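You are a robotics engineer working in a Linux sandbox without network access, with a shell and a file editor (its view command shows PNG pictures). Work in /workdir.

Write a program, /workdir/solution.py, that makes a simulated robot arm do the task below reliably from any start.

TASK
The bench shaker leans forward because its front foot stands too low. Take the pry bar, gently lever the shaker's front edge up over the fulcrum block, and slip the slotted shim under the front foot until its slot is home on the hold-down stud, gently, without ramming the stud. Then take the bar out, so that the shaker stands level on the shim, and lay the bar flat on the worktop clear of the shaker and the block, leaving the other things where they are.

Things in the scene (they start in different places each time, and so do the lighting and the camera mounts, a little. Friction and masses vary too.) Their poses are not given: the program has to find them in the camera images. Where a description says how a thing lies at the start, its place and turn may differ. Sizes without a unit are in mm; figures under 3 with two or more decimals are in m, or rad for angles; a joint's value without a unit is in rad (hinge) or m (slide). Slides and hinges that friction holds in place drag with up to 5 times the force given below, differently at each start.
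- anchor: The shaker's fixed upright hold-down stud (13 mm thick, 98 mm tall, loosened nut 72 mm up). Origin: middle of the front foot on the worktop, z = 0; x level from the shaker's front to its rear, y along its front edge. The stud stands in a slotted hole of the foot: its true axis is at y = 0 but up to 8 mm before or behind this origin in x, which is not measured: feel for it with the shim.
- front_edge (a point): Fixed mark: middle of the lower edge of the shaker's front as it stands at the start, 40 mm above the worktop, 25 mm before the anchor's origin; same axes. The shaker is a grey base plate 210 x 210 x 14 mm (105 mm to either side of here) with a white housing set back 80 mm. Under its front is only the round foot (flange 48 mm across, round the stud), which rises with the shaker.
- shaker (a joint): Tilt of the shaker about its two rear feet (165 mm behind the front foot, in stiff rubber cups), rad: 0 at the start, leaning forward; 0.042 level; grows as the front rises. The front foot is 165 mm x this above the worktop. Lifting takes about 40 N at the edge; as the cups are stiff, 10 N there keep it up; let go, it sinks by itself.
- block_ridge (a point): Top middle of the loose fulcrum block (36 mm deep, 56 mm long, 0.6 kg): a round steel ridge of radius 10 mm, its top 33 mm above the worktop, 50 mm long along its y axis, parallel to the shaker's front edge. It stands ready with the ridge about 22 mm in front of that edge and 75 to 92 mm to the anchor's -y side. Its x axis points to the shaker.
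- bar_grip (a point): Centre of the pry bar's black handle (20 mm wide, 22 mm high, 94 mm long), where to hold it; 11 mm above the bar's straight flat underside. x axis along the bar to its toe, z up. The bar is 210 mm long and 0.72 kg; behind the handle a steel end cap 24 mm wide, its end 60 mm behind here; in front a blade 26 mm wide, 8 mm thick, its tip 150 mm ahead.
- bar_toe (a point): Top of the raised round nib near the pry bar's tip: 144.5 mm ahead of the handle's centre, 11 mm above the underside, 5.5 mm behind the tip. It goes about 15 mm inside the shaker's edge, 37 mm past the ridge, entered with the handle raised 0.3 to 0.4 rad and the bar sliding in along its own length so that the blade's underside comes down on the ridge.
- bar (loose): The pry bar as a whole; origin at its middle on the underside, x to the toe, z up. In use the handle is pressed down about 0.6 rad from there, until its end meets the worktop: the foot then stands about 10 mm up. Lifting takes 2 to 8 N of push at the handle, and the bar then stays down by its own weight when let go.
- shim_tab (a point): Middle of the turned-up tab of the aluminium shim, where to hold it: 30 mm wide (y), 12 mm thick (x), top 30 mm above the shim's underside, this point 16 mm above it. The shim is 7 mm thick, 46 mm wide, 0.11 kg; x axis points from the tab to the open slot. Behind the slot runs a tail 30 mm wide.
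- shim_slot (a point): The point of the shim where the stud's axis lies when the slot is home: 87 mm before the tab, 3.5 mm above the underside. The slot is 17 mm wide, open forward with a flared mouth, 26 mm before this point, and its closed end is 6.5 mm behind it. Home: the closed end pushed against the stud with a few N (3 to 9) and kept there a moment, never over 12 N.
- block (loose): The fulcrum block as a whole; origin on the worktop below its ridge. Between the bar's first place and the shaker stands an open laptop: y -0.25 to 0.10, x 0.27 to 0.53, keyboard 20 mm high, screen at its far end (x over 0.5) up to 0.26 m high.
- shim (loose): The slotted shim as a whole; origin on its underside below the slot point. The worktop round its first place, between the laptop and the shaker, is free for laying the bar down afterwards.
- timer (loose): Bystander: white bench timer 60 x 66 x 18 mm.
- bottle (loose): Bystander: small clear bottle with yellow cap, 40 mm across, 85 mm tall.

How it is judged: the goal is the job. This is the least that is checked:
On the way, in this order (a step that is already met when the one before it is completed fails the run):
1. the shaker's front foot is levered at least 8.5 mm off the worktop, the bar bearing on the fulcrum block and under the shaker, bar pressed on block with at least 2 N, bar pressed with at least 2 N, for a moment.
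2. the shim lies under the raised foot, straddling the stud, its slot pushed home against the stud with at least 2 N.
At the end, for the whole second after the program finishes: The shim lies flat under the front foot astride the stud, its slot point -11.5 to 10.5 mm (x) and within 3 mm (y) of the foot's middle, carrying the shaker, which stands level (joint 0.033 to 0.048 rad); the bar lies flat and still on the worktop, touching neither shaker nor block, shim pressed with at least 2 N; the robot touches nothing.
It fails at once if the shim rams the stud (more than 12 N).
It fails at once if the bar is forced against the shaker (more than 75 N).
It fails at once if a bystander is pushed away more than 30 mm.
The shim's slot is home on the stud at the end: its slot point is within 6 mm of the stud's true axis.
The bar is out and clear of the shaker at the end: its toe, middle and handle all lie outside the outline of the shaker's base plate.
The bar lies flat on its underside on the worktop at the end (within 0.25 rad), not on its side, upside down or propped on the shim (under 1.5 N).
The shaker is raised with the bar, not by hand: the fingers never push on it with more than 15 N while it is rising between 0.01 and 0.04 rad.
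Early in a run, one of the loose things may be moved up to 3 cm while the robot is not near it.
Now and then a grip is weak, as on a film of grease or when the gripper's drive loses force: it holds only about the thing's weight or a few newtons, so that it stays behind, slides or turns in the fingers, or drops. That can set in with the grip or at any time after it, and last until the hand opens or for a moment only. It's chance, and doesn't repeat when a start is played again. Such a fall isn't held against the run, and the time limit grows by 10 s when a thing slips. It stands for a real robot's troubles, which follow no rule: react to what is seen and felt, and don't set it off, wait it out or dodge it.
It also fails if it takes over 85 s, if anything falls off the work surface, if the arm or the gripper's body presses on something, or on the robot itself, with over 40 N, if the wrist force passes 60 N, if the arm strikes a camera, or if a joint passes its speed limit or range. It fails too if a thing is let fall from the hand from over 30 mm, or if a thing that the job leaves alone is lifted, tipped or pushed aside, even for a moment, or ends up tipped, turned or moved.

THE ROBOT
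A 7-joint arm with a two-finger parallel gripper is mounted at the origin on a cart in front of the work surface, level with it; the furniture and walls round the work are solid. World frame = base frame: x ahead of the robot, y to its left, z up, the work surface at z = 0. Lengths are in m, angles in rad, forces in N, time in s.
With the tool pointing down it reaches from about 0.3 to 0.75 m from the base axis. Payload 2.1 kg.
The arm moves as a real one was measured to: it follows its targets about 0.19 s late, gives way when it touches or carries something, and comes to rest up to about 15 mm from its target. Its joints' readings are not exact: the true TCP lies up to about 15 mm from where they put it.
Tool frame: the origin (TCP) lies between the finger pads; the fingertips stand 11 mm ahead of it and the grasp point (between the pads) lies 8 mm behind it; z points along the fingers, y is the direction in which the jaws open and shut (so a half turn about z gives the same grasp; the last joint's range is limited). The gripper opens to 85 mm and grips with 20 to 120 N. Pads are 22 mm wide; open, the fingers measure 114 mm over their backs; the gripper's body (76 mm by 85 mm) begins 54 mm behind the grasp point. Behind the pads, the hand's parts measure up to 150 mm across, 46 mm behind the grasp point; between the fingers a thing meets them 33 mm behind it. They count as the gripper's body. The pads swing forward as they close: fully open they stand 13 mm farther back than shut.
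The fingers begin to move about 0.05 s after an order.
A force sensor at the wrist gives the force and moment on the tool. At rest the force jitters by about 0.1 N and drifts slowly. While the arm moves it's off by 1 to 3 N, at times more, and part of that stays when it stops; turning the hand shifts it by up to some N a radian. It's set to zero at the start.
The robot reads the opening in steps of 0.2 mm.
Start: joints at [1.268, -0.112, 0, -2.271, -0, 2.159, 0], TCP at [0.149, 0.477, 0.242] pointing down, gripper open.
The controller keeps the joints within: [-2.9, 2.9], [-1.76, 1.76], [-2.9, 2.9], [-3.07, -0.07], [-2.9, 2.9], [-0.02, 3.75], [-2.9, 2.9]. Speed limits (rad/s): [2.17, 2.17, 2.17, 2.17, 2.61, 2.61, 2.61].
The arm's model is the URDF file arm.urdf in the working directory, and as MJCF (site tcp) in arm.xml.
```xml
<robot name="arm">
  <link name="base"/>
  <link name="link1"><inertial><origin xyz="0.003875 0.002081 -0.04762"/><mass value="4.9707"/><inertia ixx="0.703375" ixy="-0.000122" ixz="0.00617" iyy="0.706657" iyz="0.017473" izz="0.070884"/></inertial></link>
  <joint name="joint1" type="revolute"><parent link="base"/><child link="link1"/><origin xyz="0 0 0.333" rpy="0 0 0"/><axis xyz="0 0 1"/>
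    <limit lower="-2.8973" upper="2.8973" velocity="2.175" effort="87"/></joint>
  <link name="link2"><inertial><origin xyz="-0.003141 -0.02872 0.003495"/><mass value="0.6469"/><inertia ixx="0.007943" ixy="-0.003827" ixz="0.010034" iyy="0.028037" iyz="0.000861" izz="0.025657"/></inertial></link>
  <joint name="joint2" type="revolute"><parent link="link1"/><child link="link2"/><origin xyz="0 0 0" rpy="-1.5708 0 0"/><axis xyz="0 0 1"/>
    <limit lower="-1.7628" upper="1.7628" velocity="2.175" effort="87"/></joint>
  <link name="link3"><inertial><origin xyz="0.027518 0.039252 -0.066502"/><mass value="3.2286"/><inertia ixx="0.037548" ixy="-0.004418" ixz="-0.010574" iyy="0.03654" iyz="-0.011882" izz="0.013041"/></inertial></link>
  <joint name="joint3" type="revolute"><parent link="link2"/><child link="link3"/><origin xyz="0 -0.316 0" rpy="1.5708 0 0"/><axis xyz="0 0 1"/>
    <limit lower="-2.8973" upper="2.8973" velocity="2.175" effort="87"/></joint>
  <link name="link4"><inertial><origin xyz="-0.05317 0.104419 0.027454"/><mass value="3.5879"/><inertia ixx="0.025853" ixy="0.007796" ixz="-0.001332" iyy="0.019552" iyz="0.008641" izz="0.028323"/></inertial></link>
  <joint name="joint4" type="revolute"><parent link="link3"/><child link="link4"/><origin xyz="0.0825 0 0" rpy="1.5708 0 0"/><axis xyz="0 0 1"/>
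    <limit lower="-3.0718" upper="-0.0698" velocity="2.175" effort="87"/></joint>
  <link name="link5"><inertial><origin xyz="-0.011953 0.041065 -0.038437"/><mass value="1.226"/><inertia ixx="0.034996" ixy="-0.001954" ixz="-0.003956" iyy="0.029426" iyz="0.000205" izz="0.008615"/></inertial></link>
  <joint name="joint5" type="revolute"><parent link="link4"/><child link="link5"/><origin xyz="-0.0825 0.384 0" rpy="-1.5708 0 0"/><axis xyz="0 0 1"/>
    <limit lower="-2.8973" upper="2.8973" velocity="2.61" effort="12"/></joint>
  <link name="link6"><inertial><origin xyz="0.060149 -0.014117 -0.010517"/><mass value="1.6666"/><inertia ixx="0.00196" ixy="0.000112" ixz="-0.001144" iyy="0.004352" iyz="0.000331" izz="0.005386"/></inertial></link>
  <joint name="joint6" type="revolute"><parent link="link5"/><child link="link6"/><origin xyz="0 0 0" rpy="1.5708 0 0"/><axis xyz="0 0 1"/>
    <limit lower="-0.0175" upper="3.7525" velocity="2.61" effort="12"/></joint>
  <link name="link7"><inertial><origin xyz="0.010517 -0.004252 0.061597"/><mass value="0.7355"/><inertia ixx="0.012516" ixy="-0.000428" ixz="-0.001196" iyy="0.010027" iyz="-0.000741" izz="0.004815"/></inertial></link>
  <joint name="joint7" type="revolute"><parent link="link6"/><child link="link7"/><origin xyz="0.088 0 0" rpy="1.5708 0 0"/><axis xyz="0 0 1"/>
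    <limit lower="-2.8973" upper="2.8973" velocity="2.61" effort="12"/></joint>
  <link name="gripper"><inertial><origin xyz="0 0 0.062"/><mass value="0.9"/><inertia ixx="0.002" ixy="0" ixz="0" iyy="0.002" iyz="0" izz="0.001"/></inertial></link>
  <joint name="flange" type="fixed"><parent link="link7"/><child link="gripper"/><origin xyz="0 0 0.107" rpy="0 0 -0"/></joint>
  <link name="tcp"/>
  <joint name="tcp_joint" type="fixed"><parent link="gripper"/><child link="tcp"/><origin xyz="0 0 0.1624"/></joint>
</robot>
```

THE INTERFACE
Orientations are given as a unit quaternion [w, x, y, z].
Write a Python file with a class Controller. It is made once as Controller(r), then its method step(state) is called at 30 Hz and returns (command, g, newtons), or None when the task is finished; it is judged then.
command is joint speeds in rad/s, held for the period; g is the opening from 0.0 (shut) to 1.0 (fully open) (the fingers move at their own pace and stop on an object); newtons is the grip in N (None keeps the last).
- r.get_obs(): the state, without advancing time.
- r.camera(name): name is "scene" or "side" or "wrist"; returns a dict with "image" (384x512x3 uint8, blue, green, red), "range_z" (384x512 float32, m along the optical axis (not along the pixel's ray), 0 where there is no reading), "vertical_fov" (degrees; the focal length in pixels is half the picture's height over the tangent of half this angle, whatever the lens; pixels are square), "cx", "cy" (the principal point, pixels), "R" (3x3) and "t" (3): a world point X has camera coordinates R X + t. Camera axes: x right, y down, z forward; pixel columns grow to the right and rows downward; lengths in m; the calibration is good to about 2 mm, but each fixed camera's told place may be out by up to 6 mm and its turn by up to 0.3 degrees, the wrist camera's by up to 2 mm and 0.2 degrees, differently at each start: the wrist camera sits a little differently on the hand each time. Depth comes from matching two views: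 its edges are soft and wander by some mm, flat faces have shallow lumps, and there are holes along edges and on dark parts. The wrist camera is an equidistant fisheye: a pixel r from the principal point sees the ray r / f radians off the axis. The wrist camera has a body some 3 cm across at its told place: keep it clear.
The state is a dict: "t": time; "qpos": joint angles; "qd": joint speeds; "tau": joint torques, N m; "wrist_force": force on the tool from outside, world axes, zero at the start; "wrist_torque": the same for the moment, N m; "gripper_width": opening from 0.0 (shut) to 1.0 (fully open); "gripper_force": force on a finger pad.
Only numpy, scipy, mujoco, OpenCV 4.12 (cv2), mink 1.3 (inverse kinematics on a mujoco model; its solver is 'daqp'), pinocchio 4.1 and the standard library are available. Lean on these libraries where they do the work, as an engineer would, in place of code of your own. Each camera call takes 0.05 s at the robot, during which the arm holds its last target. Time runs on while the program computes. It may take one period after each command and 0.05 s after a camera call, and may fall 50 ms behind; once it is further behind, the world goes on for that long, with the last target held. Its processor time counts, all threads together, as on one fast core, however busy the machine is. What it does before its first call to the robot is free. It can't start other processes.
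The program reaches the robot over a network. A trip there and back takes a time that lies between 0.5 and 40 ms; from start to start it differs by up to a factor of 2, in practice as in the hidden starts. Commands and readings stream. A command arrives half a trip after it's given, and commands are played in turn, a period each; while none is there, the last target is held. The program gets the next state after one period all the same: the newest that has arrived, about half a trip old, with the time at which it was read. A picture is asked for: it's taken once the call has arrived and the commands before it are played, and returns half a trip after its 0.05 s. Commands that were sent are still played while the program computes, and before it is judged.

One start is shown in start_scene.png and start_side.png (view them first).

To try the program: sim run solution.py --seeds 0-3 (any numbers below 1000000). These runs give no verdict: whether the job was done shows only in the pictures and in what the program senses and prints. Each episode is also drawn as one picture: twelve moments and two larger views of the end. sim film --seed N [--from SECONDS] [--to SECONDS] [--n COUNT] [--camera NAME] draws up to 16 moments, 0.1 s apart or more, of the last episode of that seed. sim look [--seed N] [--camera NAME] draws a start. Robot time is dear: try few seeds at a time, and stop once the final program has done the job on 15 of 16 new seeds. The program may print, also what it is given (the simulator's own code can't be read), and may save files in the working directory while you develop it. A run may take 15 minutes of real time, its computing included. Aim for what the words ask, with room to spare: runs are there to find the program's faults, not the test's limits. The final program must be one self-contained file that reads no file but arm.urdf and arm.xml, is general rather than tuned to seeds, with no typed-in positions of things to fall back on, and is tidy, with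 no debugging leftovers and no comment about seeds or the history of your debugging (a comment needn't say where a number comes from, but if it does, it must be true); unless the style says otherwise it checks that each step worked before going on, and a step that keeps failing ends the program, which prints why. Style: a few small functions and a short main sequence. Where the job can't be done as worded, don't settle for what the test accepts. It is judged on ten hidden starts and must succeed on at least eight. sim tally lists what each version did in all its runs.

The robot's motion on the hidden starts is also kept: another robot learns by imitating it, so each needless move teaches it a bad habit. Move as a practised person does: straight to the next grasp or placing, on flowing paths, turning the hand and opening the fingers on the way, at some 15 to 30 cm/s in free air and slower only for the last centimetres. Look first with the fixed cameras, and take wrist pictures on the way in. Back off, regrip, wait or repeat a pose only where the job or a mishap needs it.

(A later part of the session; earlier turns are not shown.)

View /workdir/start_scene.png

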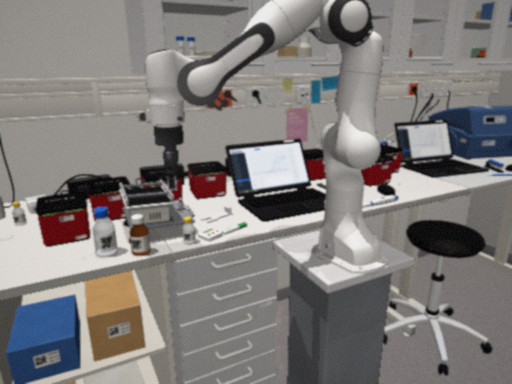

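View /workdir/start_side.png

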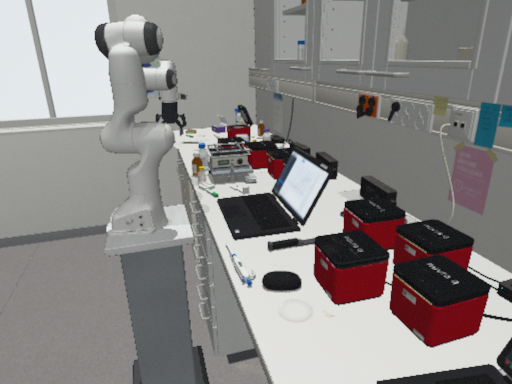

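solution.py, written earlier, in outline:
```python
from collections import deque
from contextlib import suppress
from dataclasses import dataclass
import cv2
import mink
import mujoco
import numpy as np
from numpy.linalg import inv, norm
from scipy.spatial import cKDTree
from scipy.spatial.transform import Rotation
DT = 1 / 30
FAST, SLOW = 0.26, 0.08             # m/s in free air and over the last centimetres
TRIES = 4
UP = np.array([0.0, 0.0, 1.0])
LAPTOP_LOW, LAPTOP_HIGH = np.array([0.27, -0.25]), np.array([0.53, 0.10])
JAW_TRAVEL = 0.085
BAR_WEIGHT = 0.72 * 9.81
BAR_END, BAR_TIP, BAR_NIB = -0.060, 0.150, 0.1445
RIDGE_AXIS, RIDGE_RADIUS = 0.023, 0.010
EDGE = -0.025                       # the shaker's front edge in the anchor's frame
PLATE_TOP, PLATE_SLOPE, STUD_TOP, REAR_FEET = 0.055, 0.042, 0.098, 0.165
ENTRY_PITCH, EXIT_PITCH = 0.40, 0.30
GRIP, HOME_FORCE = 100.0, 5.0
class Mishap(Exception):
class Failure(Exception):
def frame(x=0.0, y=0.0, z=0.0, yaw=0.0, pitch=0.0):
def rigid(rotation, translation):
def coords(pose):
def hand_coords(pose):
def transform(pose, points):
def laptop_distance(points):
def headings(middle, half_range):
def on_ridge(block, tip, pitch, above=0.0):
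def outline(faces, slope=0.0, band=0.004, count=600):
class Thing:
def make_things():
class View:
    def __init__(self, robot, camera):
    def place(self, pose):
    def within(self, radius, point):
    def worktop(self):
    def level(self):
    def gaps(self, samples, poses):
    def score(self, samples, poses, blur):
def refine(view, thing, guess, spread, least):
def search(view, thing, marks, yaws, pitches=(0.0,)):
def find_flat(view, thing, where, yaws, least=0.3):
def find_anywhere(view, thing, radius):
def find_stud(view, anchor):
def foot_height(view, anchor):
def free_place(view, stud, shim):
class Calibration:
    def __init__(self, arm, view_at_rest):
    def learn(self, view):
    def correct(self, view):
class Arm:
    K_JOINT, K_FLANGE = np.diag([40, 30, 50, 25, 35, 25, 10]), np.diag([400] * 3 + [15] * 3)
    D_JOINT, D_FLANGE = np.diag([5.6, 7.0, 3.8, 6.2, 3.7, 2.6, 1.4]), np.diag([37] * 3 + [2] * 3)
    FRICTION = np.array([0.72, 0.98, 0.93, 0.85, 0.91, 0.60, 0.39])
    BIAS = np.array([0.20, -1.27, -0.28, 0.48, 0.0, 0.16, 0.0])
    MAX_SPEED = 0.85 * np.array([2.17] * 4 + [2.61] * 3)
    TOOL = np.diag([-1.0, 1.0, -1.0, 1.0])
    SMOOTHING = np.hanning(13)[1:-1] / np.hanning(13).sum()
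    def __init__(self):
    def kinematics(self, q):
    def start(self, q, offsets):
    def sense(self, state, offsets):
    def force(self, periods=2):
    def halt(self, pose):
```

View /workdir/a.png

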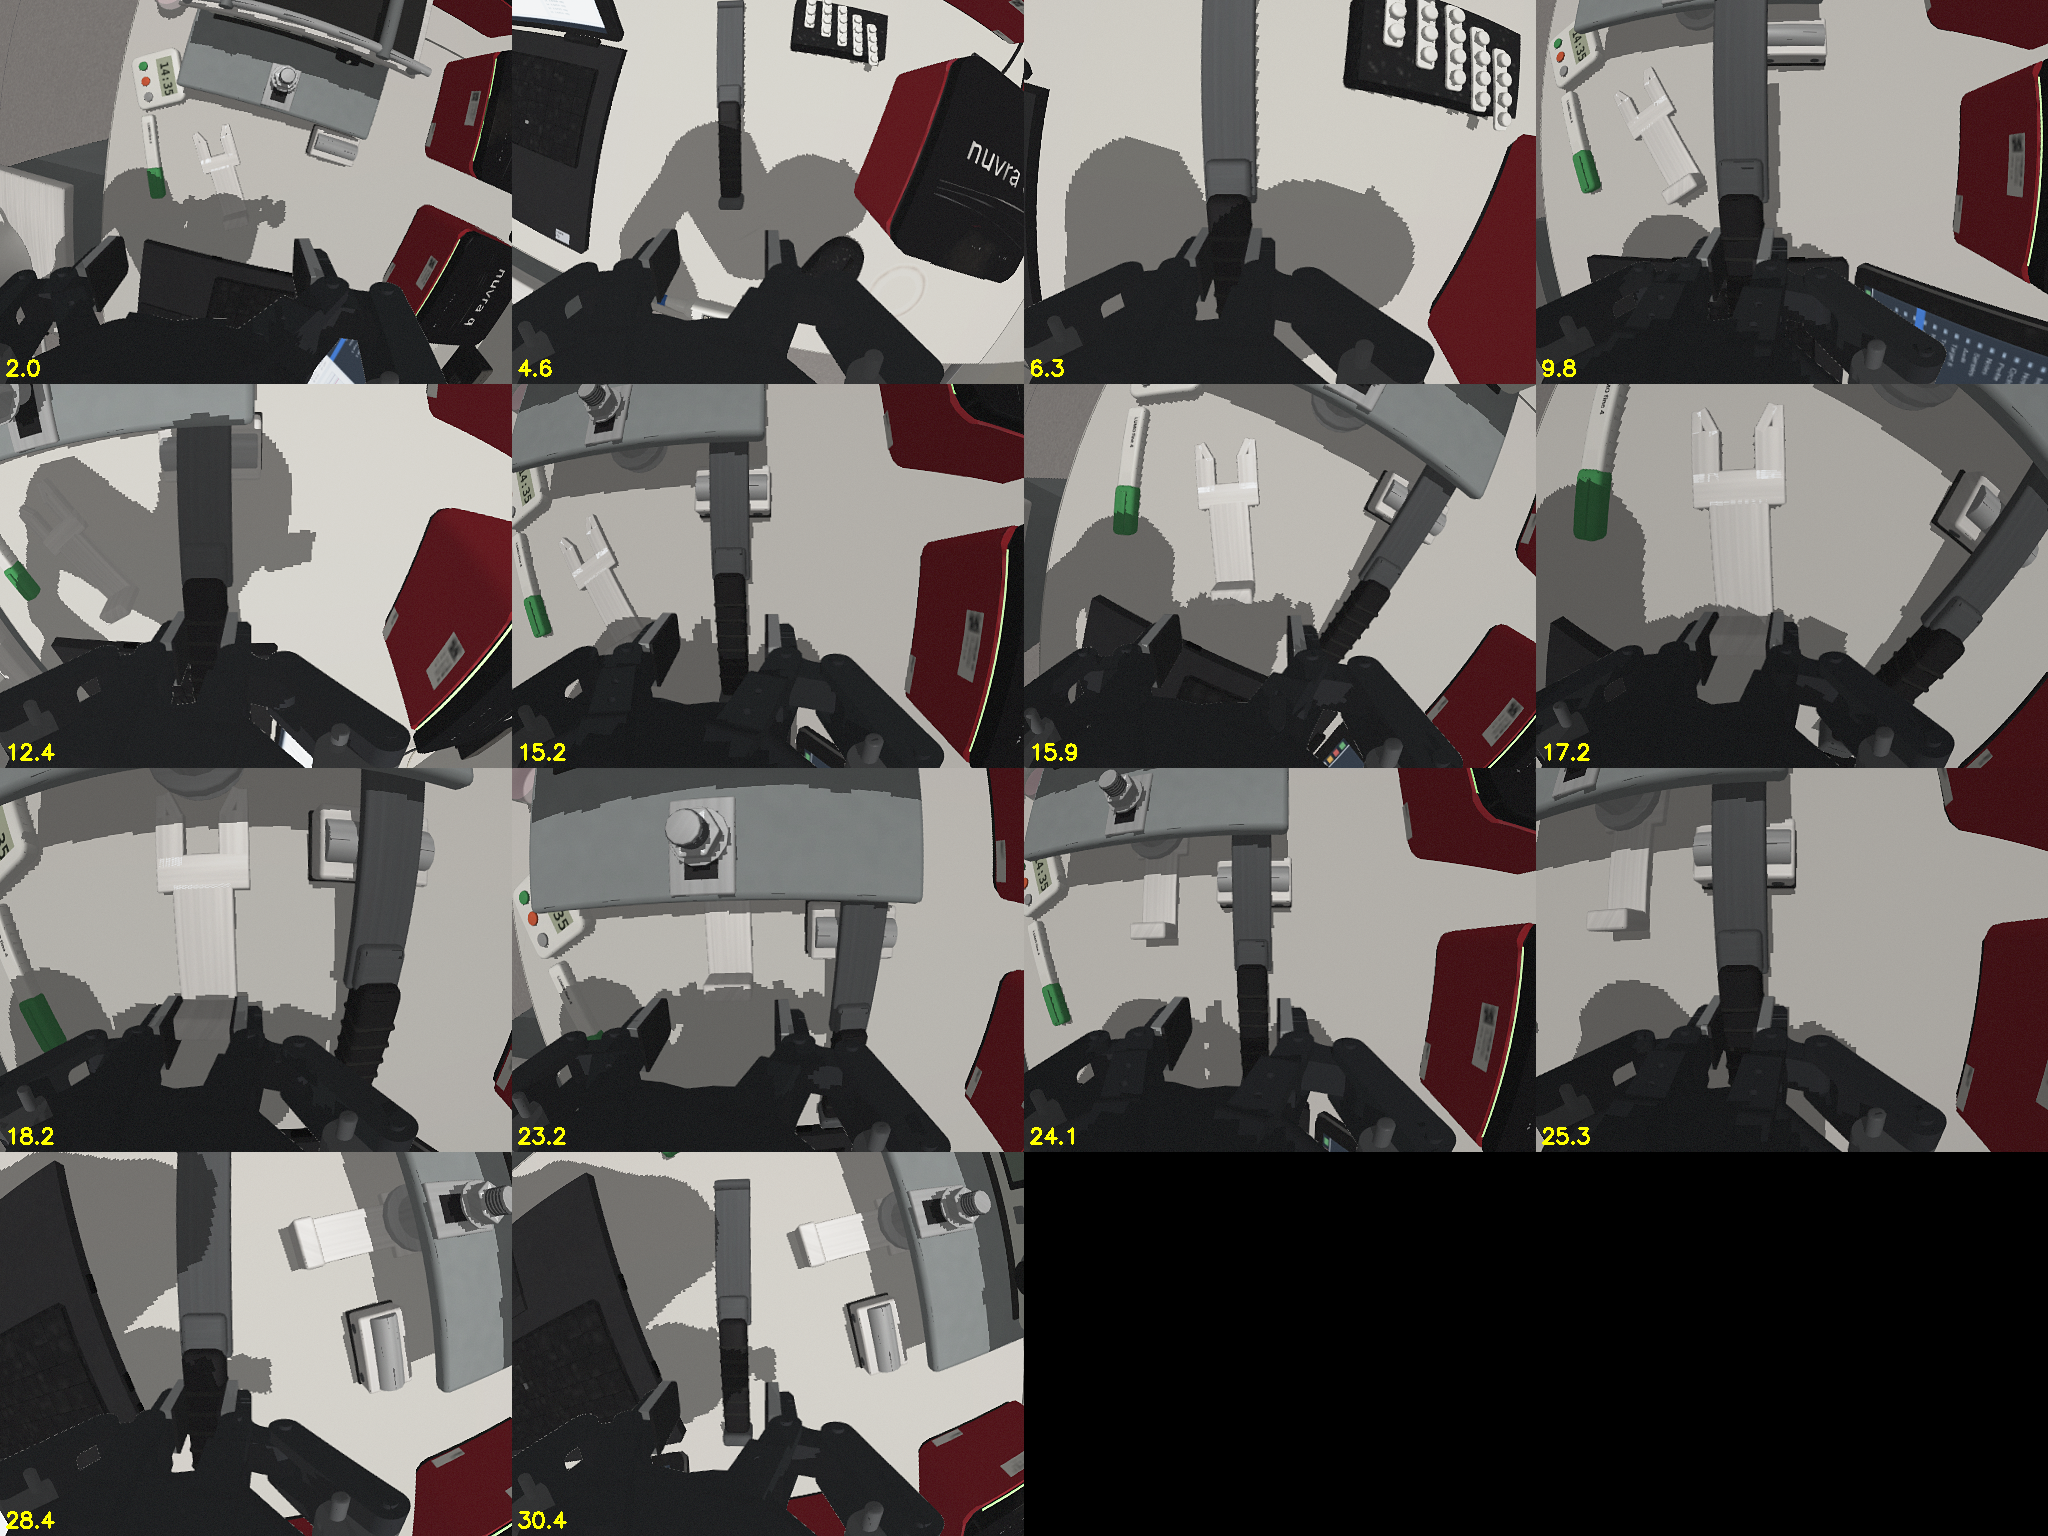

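```bash
cd /workdir; cat > tlag.py <<'E'
from solution import *
import pickle,glob,sys
np.set_printoptions(precision=1,suppress=True,linewidth=200,floatmode='fixed')
class R:
    def __init__(s,p): s.p=p
    def camera(s,n): return s.p
    def get_obs(s): return s.p['obs']
def run(g):
    try:
        while 1: next(g)
    except StopIteration as e: return True
    except Mishap as e: return False
bar,shim,block,shaker=make_things();arm=Arm()
def show(c,p,tag,things):
    v=View(R(p),'wrist');c.correct(v);J=arm.kinematics(v.joints)[1];vel=J@p['obs']['qd'];o=''
    for th in things:
        k=v.smooth&(v.within(.15,np.array([.45,.3])) if th is not bar else v.dark&(v.points[:,1]<-.27))
        if run(find_flat(v,th,k,headings(1.57,.8) if th is not bar else headings(0,1),.42)): o+=' %s %s'%(th.name,coords(th.pose)[[0,1,3]]*1000)
    top=v.points[v.within(.05,np.array([.43,.37]))&(abs(v.points[:,2]-.098)<.004)&v.smooth]
    print(tag,'at',coords(v.hand)*1000,'v',vel[[0,1,2,5]]*100,o,'stud',np.median(top,0)[:2]*1000 if len(top)>5 else '')
if __name__=='__main__':
  for f in sorted(glob.glob('d/ex1*'))[:2]:
    log,pics=pickle.load(open(f,'rb'));pp={p['tag']:p for p in pics[2:]}
    c=Calibration(arm,View(R(pp['s']),'wrist'))
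    for t in('s','r0','m6','r6'):
        v=View(R(pp[t]),'wrist');c.correct(v);c.learn(v)
    for t in('s','m0','r0','m1','r1','m2','r2','m3','r3','m4','r4'): show(c,pp[t],t,(block,shim))
    for t in('m5','r5','m6','r6'): show(c,pp[t],t,(bar,))
  log,pics,_=pickle.load(open(sorted(glob.glob('d/run*'))[-1],'rb'))
  c=Calibration(arm,View(R(pics[0]),'wrist'))
  for i in(0,2,3,4):
        v=View(R(pics[i]),'wrist');c.correct(v);c.learn(v)
  for p in pics[2:3]+pics[5:]: show(c,p,'%.1f'%p['obs']['t'],(block,shim))
E
python tlag.py
```

```text
s at [  143.9   472.1   232.7 -1889.7   -18.3] v [ 0.0 -0.0  0.0  0.0]  shim [ 358.1  262.8 2071.9] stud 
m0 at [ 371.9  339.7  229.3 2300.0  -23.0] v [  15.7  -16.1   -0.2 -178.1]  shim [ 361.3  260.9 2060.6] stud [413.8 350.3]
r0 at [ 429.4  273.7  228.1 1565.7   -7.5] v [ 0.0 -0.0  0.0 -0.2]  block [ 494.1  295.3 1461.4] shim [ 361.9  257.8 2064.6] stud [418.3 350.1]
m1 at [ 452.1  270.6  151.2 1537.1    1.6] v [  2.6  -1.4 -14.2  -2.5]  block [ 494.2  294.1 1514.8] shim [ 361.9  256.8 2071.0] stud [418.5 348.3]
r1 at [ 459.8  265.9  110.9 1531.3    4.6] v [ 0.0  0.0 -0.0  0.2]  block [ 493.8  293.9 1478.5] shim [ 362.1  257.2 2065.2] stud [419.4 348.4]
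m2 at [ 482.9  246.5  101.3 1582.5  231.2] v [ 6.5 -3.8 -1.1 -1.7]  block [ 493.9  295.3 1546.1] shim [ 361.2  257.6 2082.6] stud [418.6 347.6]
r2 at [ 506.8  236.1   97.7 1570.0  368.1] v [-0.1 -0.0 -0.1  0.0]  block [ 494.2  295.2 1533.7] shim [ 361.7  258.2 2075.6] stud 
m3 at [ 451.5  234.8   75.9 1717.0  118.4] v [-11.0  -4.5  -0.8  19.3]  block [ 493.2  294.2 1513.5] shim [ 361.8  257.7 2057.6] stud [416.5 343.8]
r3 at [ 413.2  215.9   77.5 1767.7    9.7] v [-0.0 -0.0 -0.0  0.1]  block [ 491.9  292.9 1498.0] shim [ 360.7  256.8 2063.5] stud 
m4 at [ 423.3   60.5  119.0 1253.6    2.7] v [ -6.0 -22.0   6.0 -80.4]  shim [ 359.1  255.4 2065.8] stud 
r4 at [396.6  -1.8 137.2 994.9   2.0] v [ 0.0  0.1 -0.0  0.1]  shim [ 358.4  254.5 2063.4] stud 
m5 at [ 404.5 -282.8  193.7  409.0   -8.0] v [ -9.0 -25.9   3.9 -47.3]  bar [ 449.3 -387.3  302.9] stud 
r5 at [ 363.7 -382.7  207.4  224.5   -3.6] v [ 0.0  0.1 -0.0  0.2]  bar [ 435.9 -393.8  317.5] stud 
m6 at [ 365.4 -389.8  130.3  218.6   11.0] v [ -0.5  -0.7 -14.0  -0.2]  bar [ 434.6 -394.2  313.8] stud 
r6 at [ 363.5 -391.4   91.1  216.8   12.6] v [-0.0  0.0 -0.1  0.0]  stud 
s at [  142.9   473.9   234.4 -1886.7   -18.9] v [0.1 0.0 0.0 0.0]  shim [ 378.5  275.5 1787.1] stud 
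m0 at [ 371.9  341.8  231.0 2303.0  -22.3] v [  15.8  -16.1   -0.1 -178.2]  block [ 524.4  359.5 1618.3] shim [ 377.1  272.5 1802.5] stud [443.0 398.9]
r0 at [ 429.7  275.8  229.7 1568.7   -6.6] v [ 0.1 -0.0 -0.0 -0.2]  block [ 524.0  358.0 1617.5] shim [ 375.9  271.8 1816.2] stud [445.8 397.7]
m1 at [ 452.6  273.1  152.5 1540.2    1.9] v [  2.6  -1.4 -14.2  -2.7]  block [ 523.8  357.9 1588.3] shim [ 376.7  270.8 1816.1] stud [447.2 397.1]
r1 at [ 460.4  268.4  112.1 1534.4    4.6] v [ 0.0 -0.0  0.0 -0.0]  block [ 524.0  357.6 1590.6] shim [ 376.0  271.1 1816.2] stud [445.4 394.8]
m2 at [ 483.7  248.8  102.5 1584.5  231.7] v [ 6.6 -3.8 -1.0 -1.6]  block [ 523.7  358.7 1615.7] shim [ 376.0  270.6 1826.8] stud 
r2 at [ 507.5  238.4   98.9 1571.3  368.7] v [-0.0  0.0 -0.0  0.0]  shim [ 376.3  271.2 1815.8] stud 
m3 at [ 452.4  237.2   76.9 1719.7  118.6] v [-11.1  -4.6  -0.8  19.3]  block [ 523.2  357.1 1606.9] shim [ 376.4  270.8 1816.0] stud 
r3 at [ 414.3  218.3   78.6 1770.8    9.8] v [0.0 0.0 0.0 0.2]  block [ 522.9  357.2 1584.3] shim [ 374.8  270.2 1825.0] stud 
m4 at [ 425.1   62.0  120.3 1256.7    3.6] v [ -5.9 -22.1   6.1 -80.6]  shim [ 374.0  268.7 1822.4] stud 
r4 at [398.5  -0.7 138.6 997.9   3.3] v [-0.0  0.0 -0.0 -0.2]  stud 
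m5 at [ 406.6 -282.5  195.2  412.0   -7.1] v [ -8.9 -25.9   4.0 -47.4]  stud 
r5 at [ 366.0 -382.6  208.9  227.6   -2.9] v [0.0 0.0 0.0 0.0]  bar [ 368.9 -378.3  330.8] stud 
m6 at [ 367.9 -389.8  131.6  221.6   11.1] v [ -0.5  -0.6 -14.0  -0.0]  bar [ 367.7 -378.7  330.1] stud 
r6 at [ 366.1 -391.5   92.2  219.8   12.5] v [-0.1 -0.0 -0.0 -0.1]  bar [ 366.9 -378.9  329.8] stud 
2.0 at [ 385.4  242.7  221.3 1810.6    2.4] v [  15.7  -16.9   -1.0 -167.0]  block [ 490.4  297.5 1522.7] shim [ 359.5  260.7 2068.1] stud [415.3 352.0]
9.8 at [ 459.7  152.6   99.2 1527.5 -177.4] v [ 2.3 15.4  3.4 -2.4]  block [ 490.9  292.4 1545.8] shim [ 359.8  255.6 2068.2] stud 
12.4 at [ 488.1  222.9   80.9 1539.3  399.1] v [ 0.0 -0.1 -0.0 -0.1]  shim [ 359.5  260.1 2081.7] stud 
15.2 at [ 489.0  205.6   83.3 1538.3 -229.8] v [-0.4 -0.6 15.2 -0.9]  shim [ 360.8  256.1 2072.4] stud [414.3 346.7]
15.9 at [ 408.5  186.5   91.3 2017.0  -21.8] v [-9.3 -2.0 -5.1 50.5]  shim [ 358.7  258.3 2070.2] stud 
17.2 at [ 401.6  182.7   17.2 2071.5   -1.1] v [-0.6 -0.4 -1.0  0.4]  shim [ 359.3  258.8 2071.7] stud 
18.2 at [ 409.7  214.1   16.8 1541.9   -3.2] v [  0.5   3.1   0.0 -18.8]  block [ 490.1  296.1 1526.5] shim [ 411.4  301.1 1544.4] stud 
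23.2 at [ 412.2  263.7   63.4 1525.7   -0.1] v [-0.2 -0.5 15.2 -1.0]  shim [ 416.2  351.4 1513.7] stud [413.3 349.8]
24.1 at [ 482.5  212.3   87.3 1542.7 -212.8] v [10.1 -8.0 -4.7  2.2]  shim [ 417.0  348.9 1529.6] stud [415.1 345.8]
25.3 at [ 489.7  207.2   28.9 1545.9 -201.5] v [-0.1  0.1 -0.1  0.4]  shim [ 416.8  347.6 1534.0] stud 
28.4 at [ 471.4  187.0   63.7 2833.8    0.2] v [ -0.2   1.2 -12.4   2.1]  block [ 491.5  296.2 1531.4] shim [ 413.8  349.0 1550.8] stud [412.6 346.2]
30.4 at [ 471.2  186.5   93.4 2819.0   -1.6] v [-0.4 -0.3 14.7 -0.8]  block [ 490.9  296.0 1543.9] shim [ 414.6  349.6 1538.3] stud [411.4 348.1]
```

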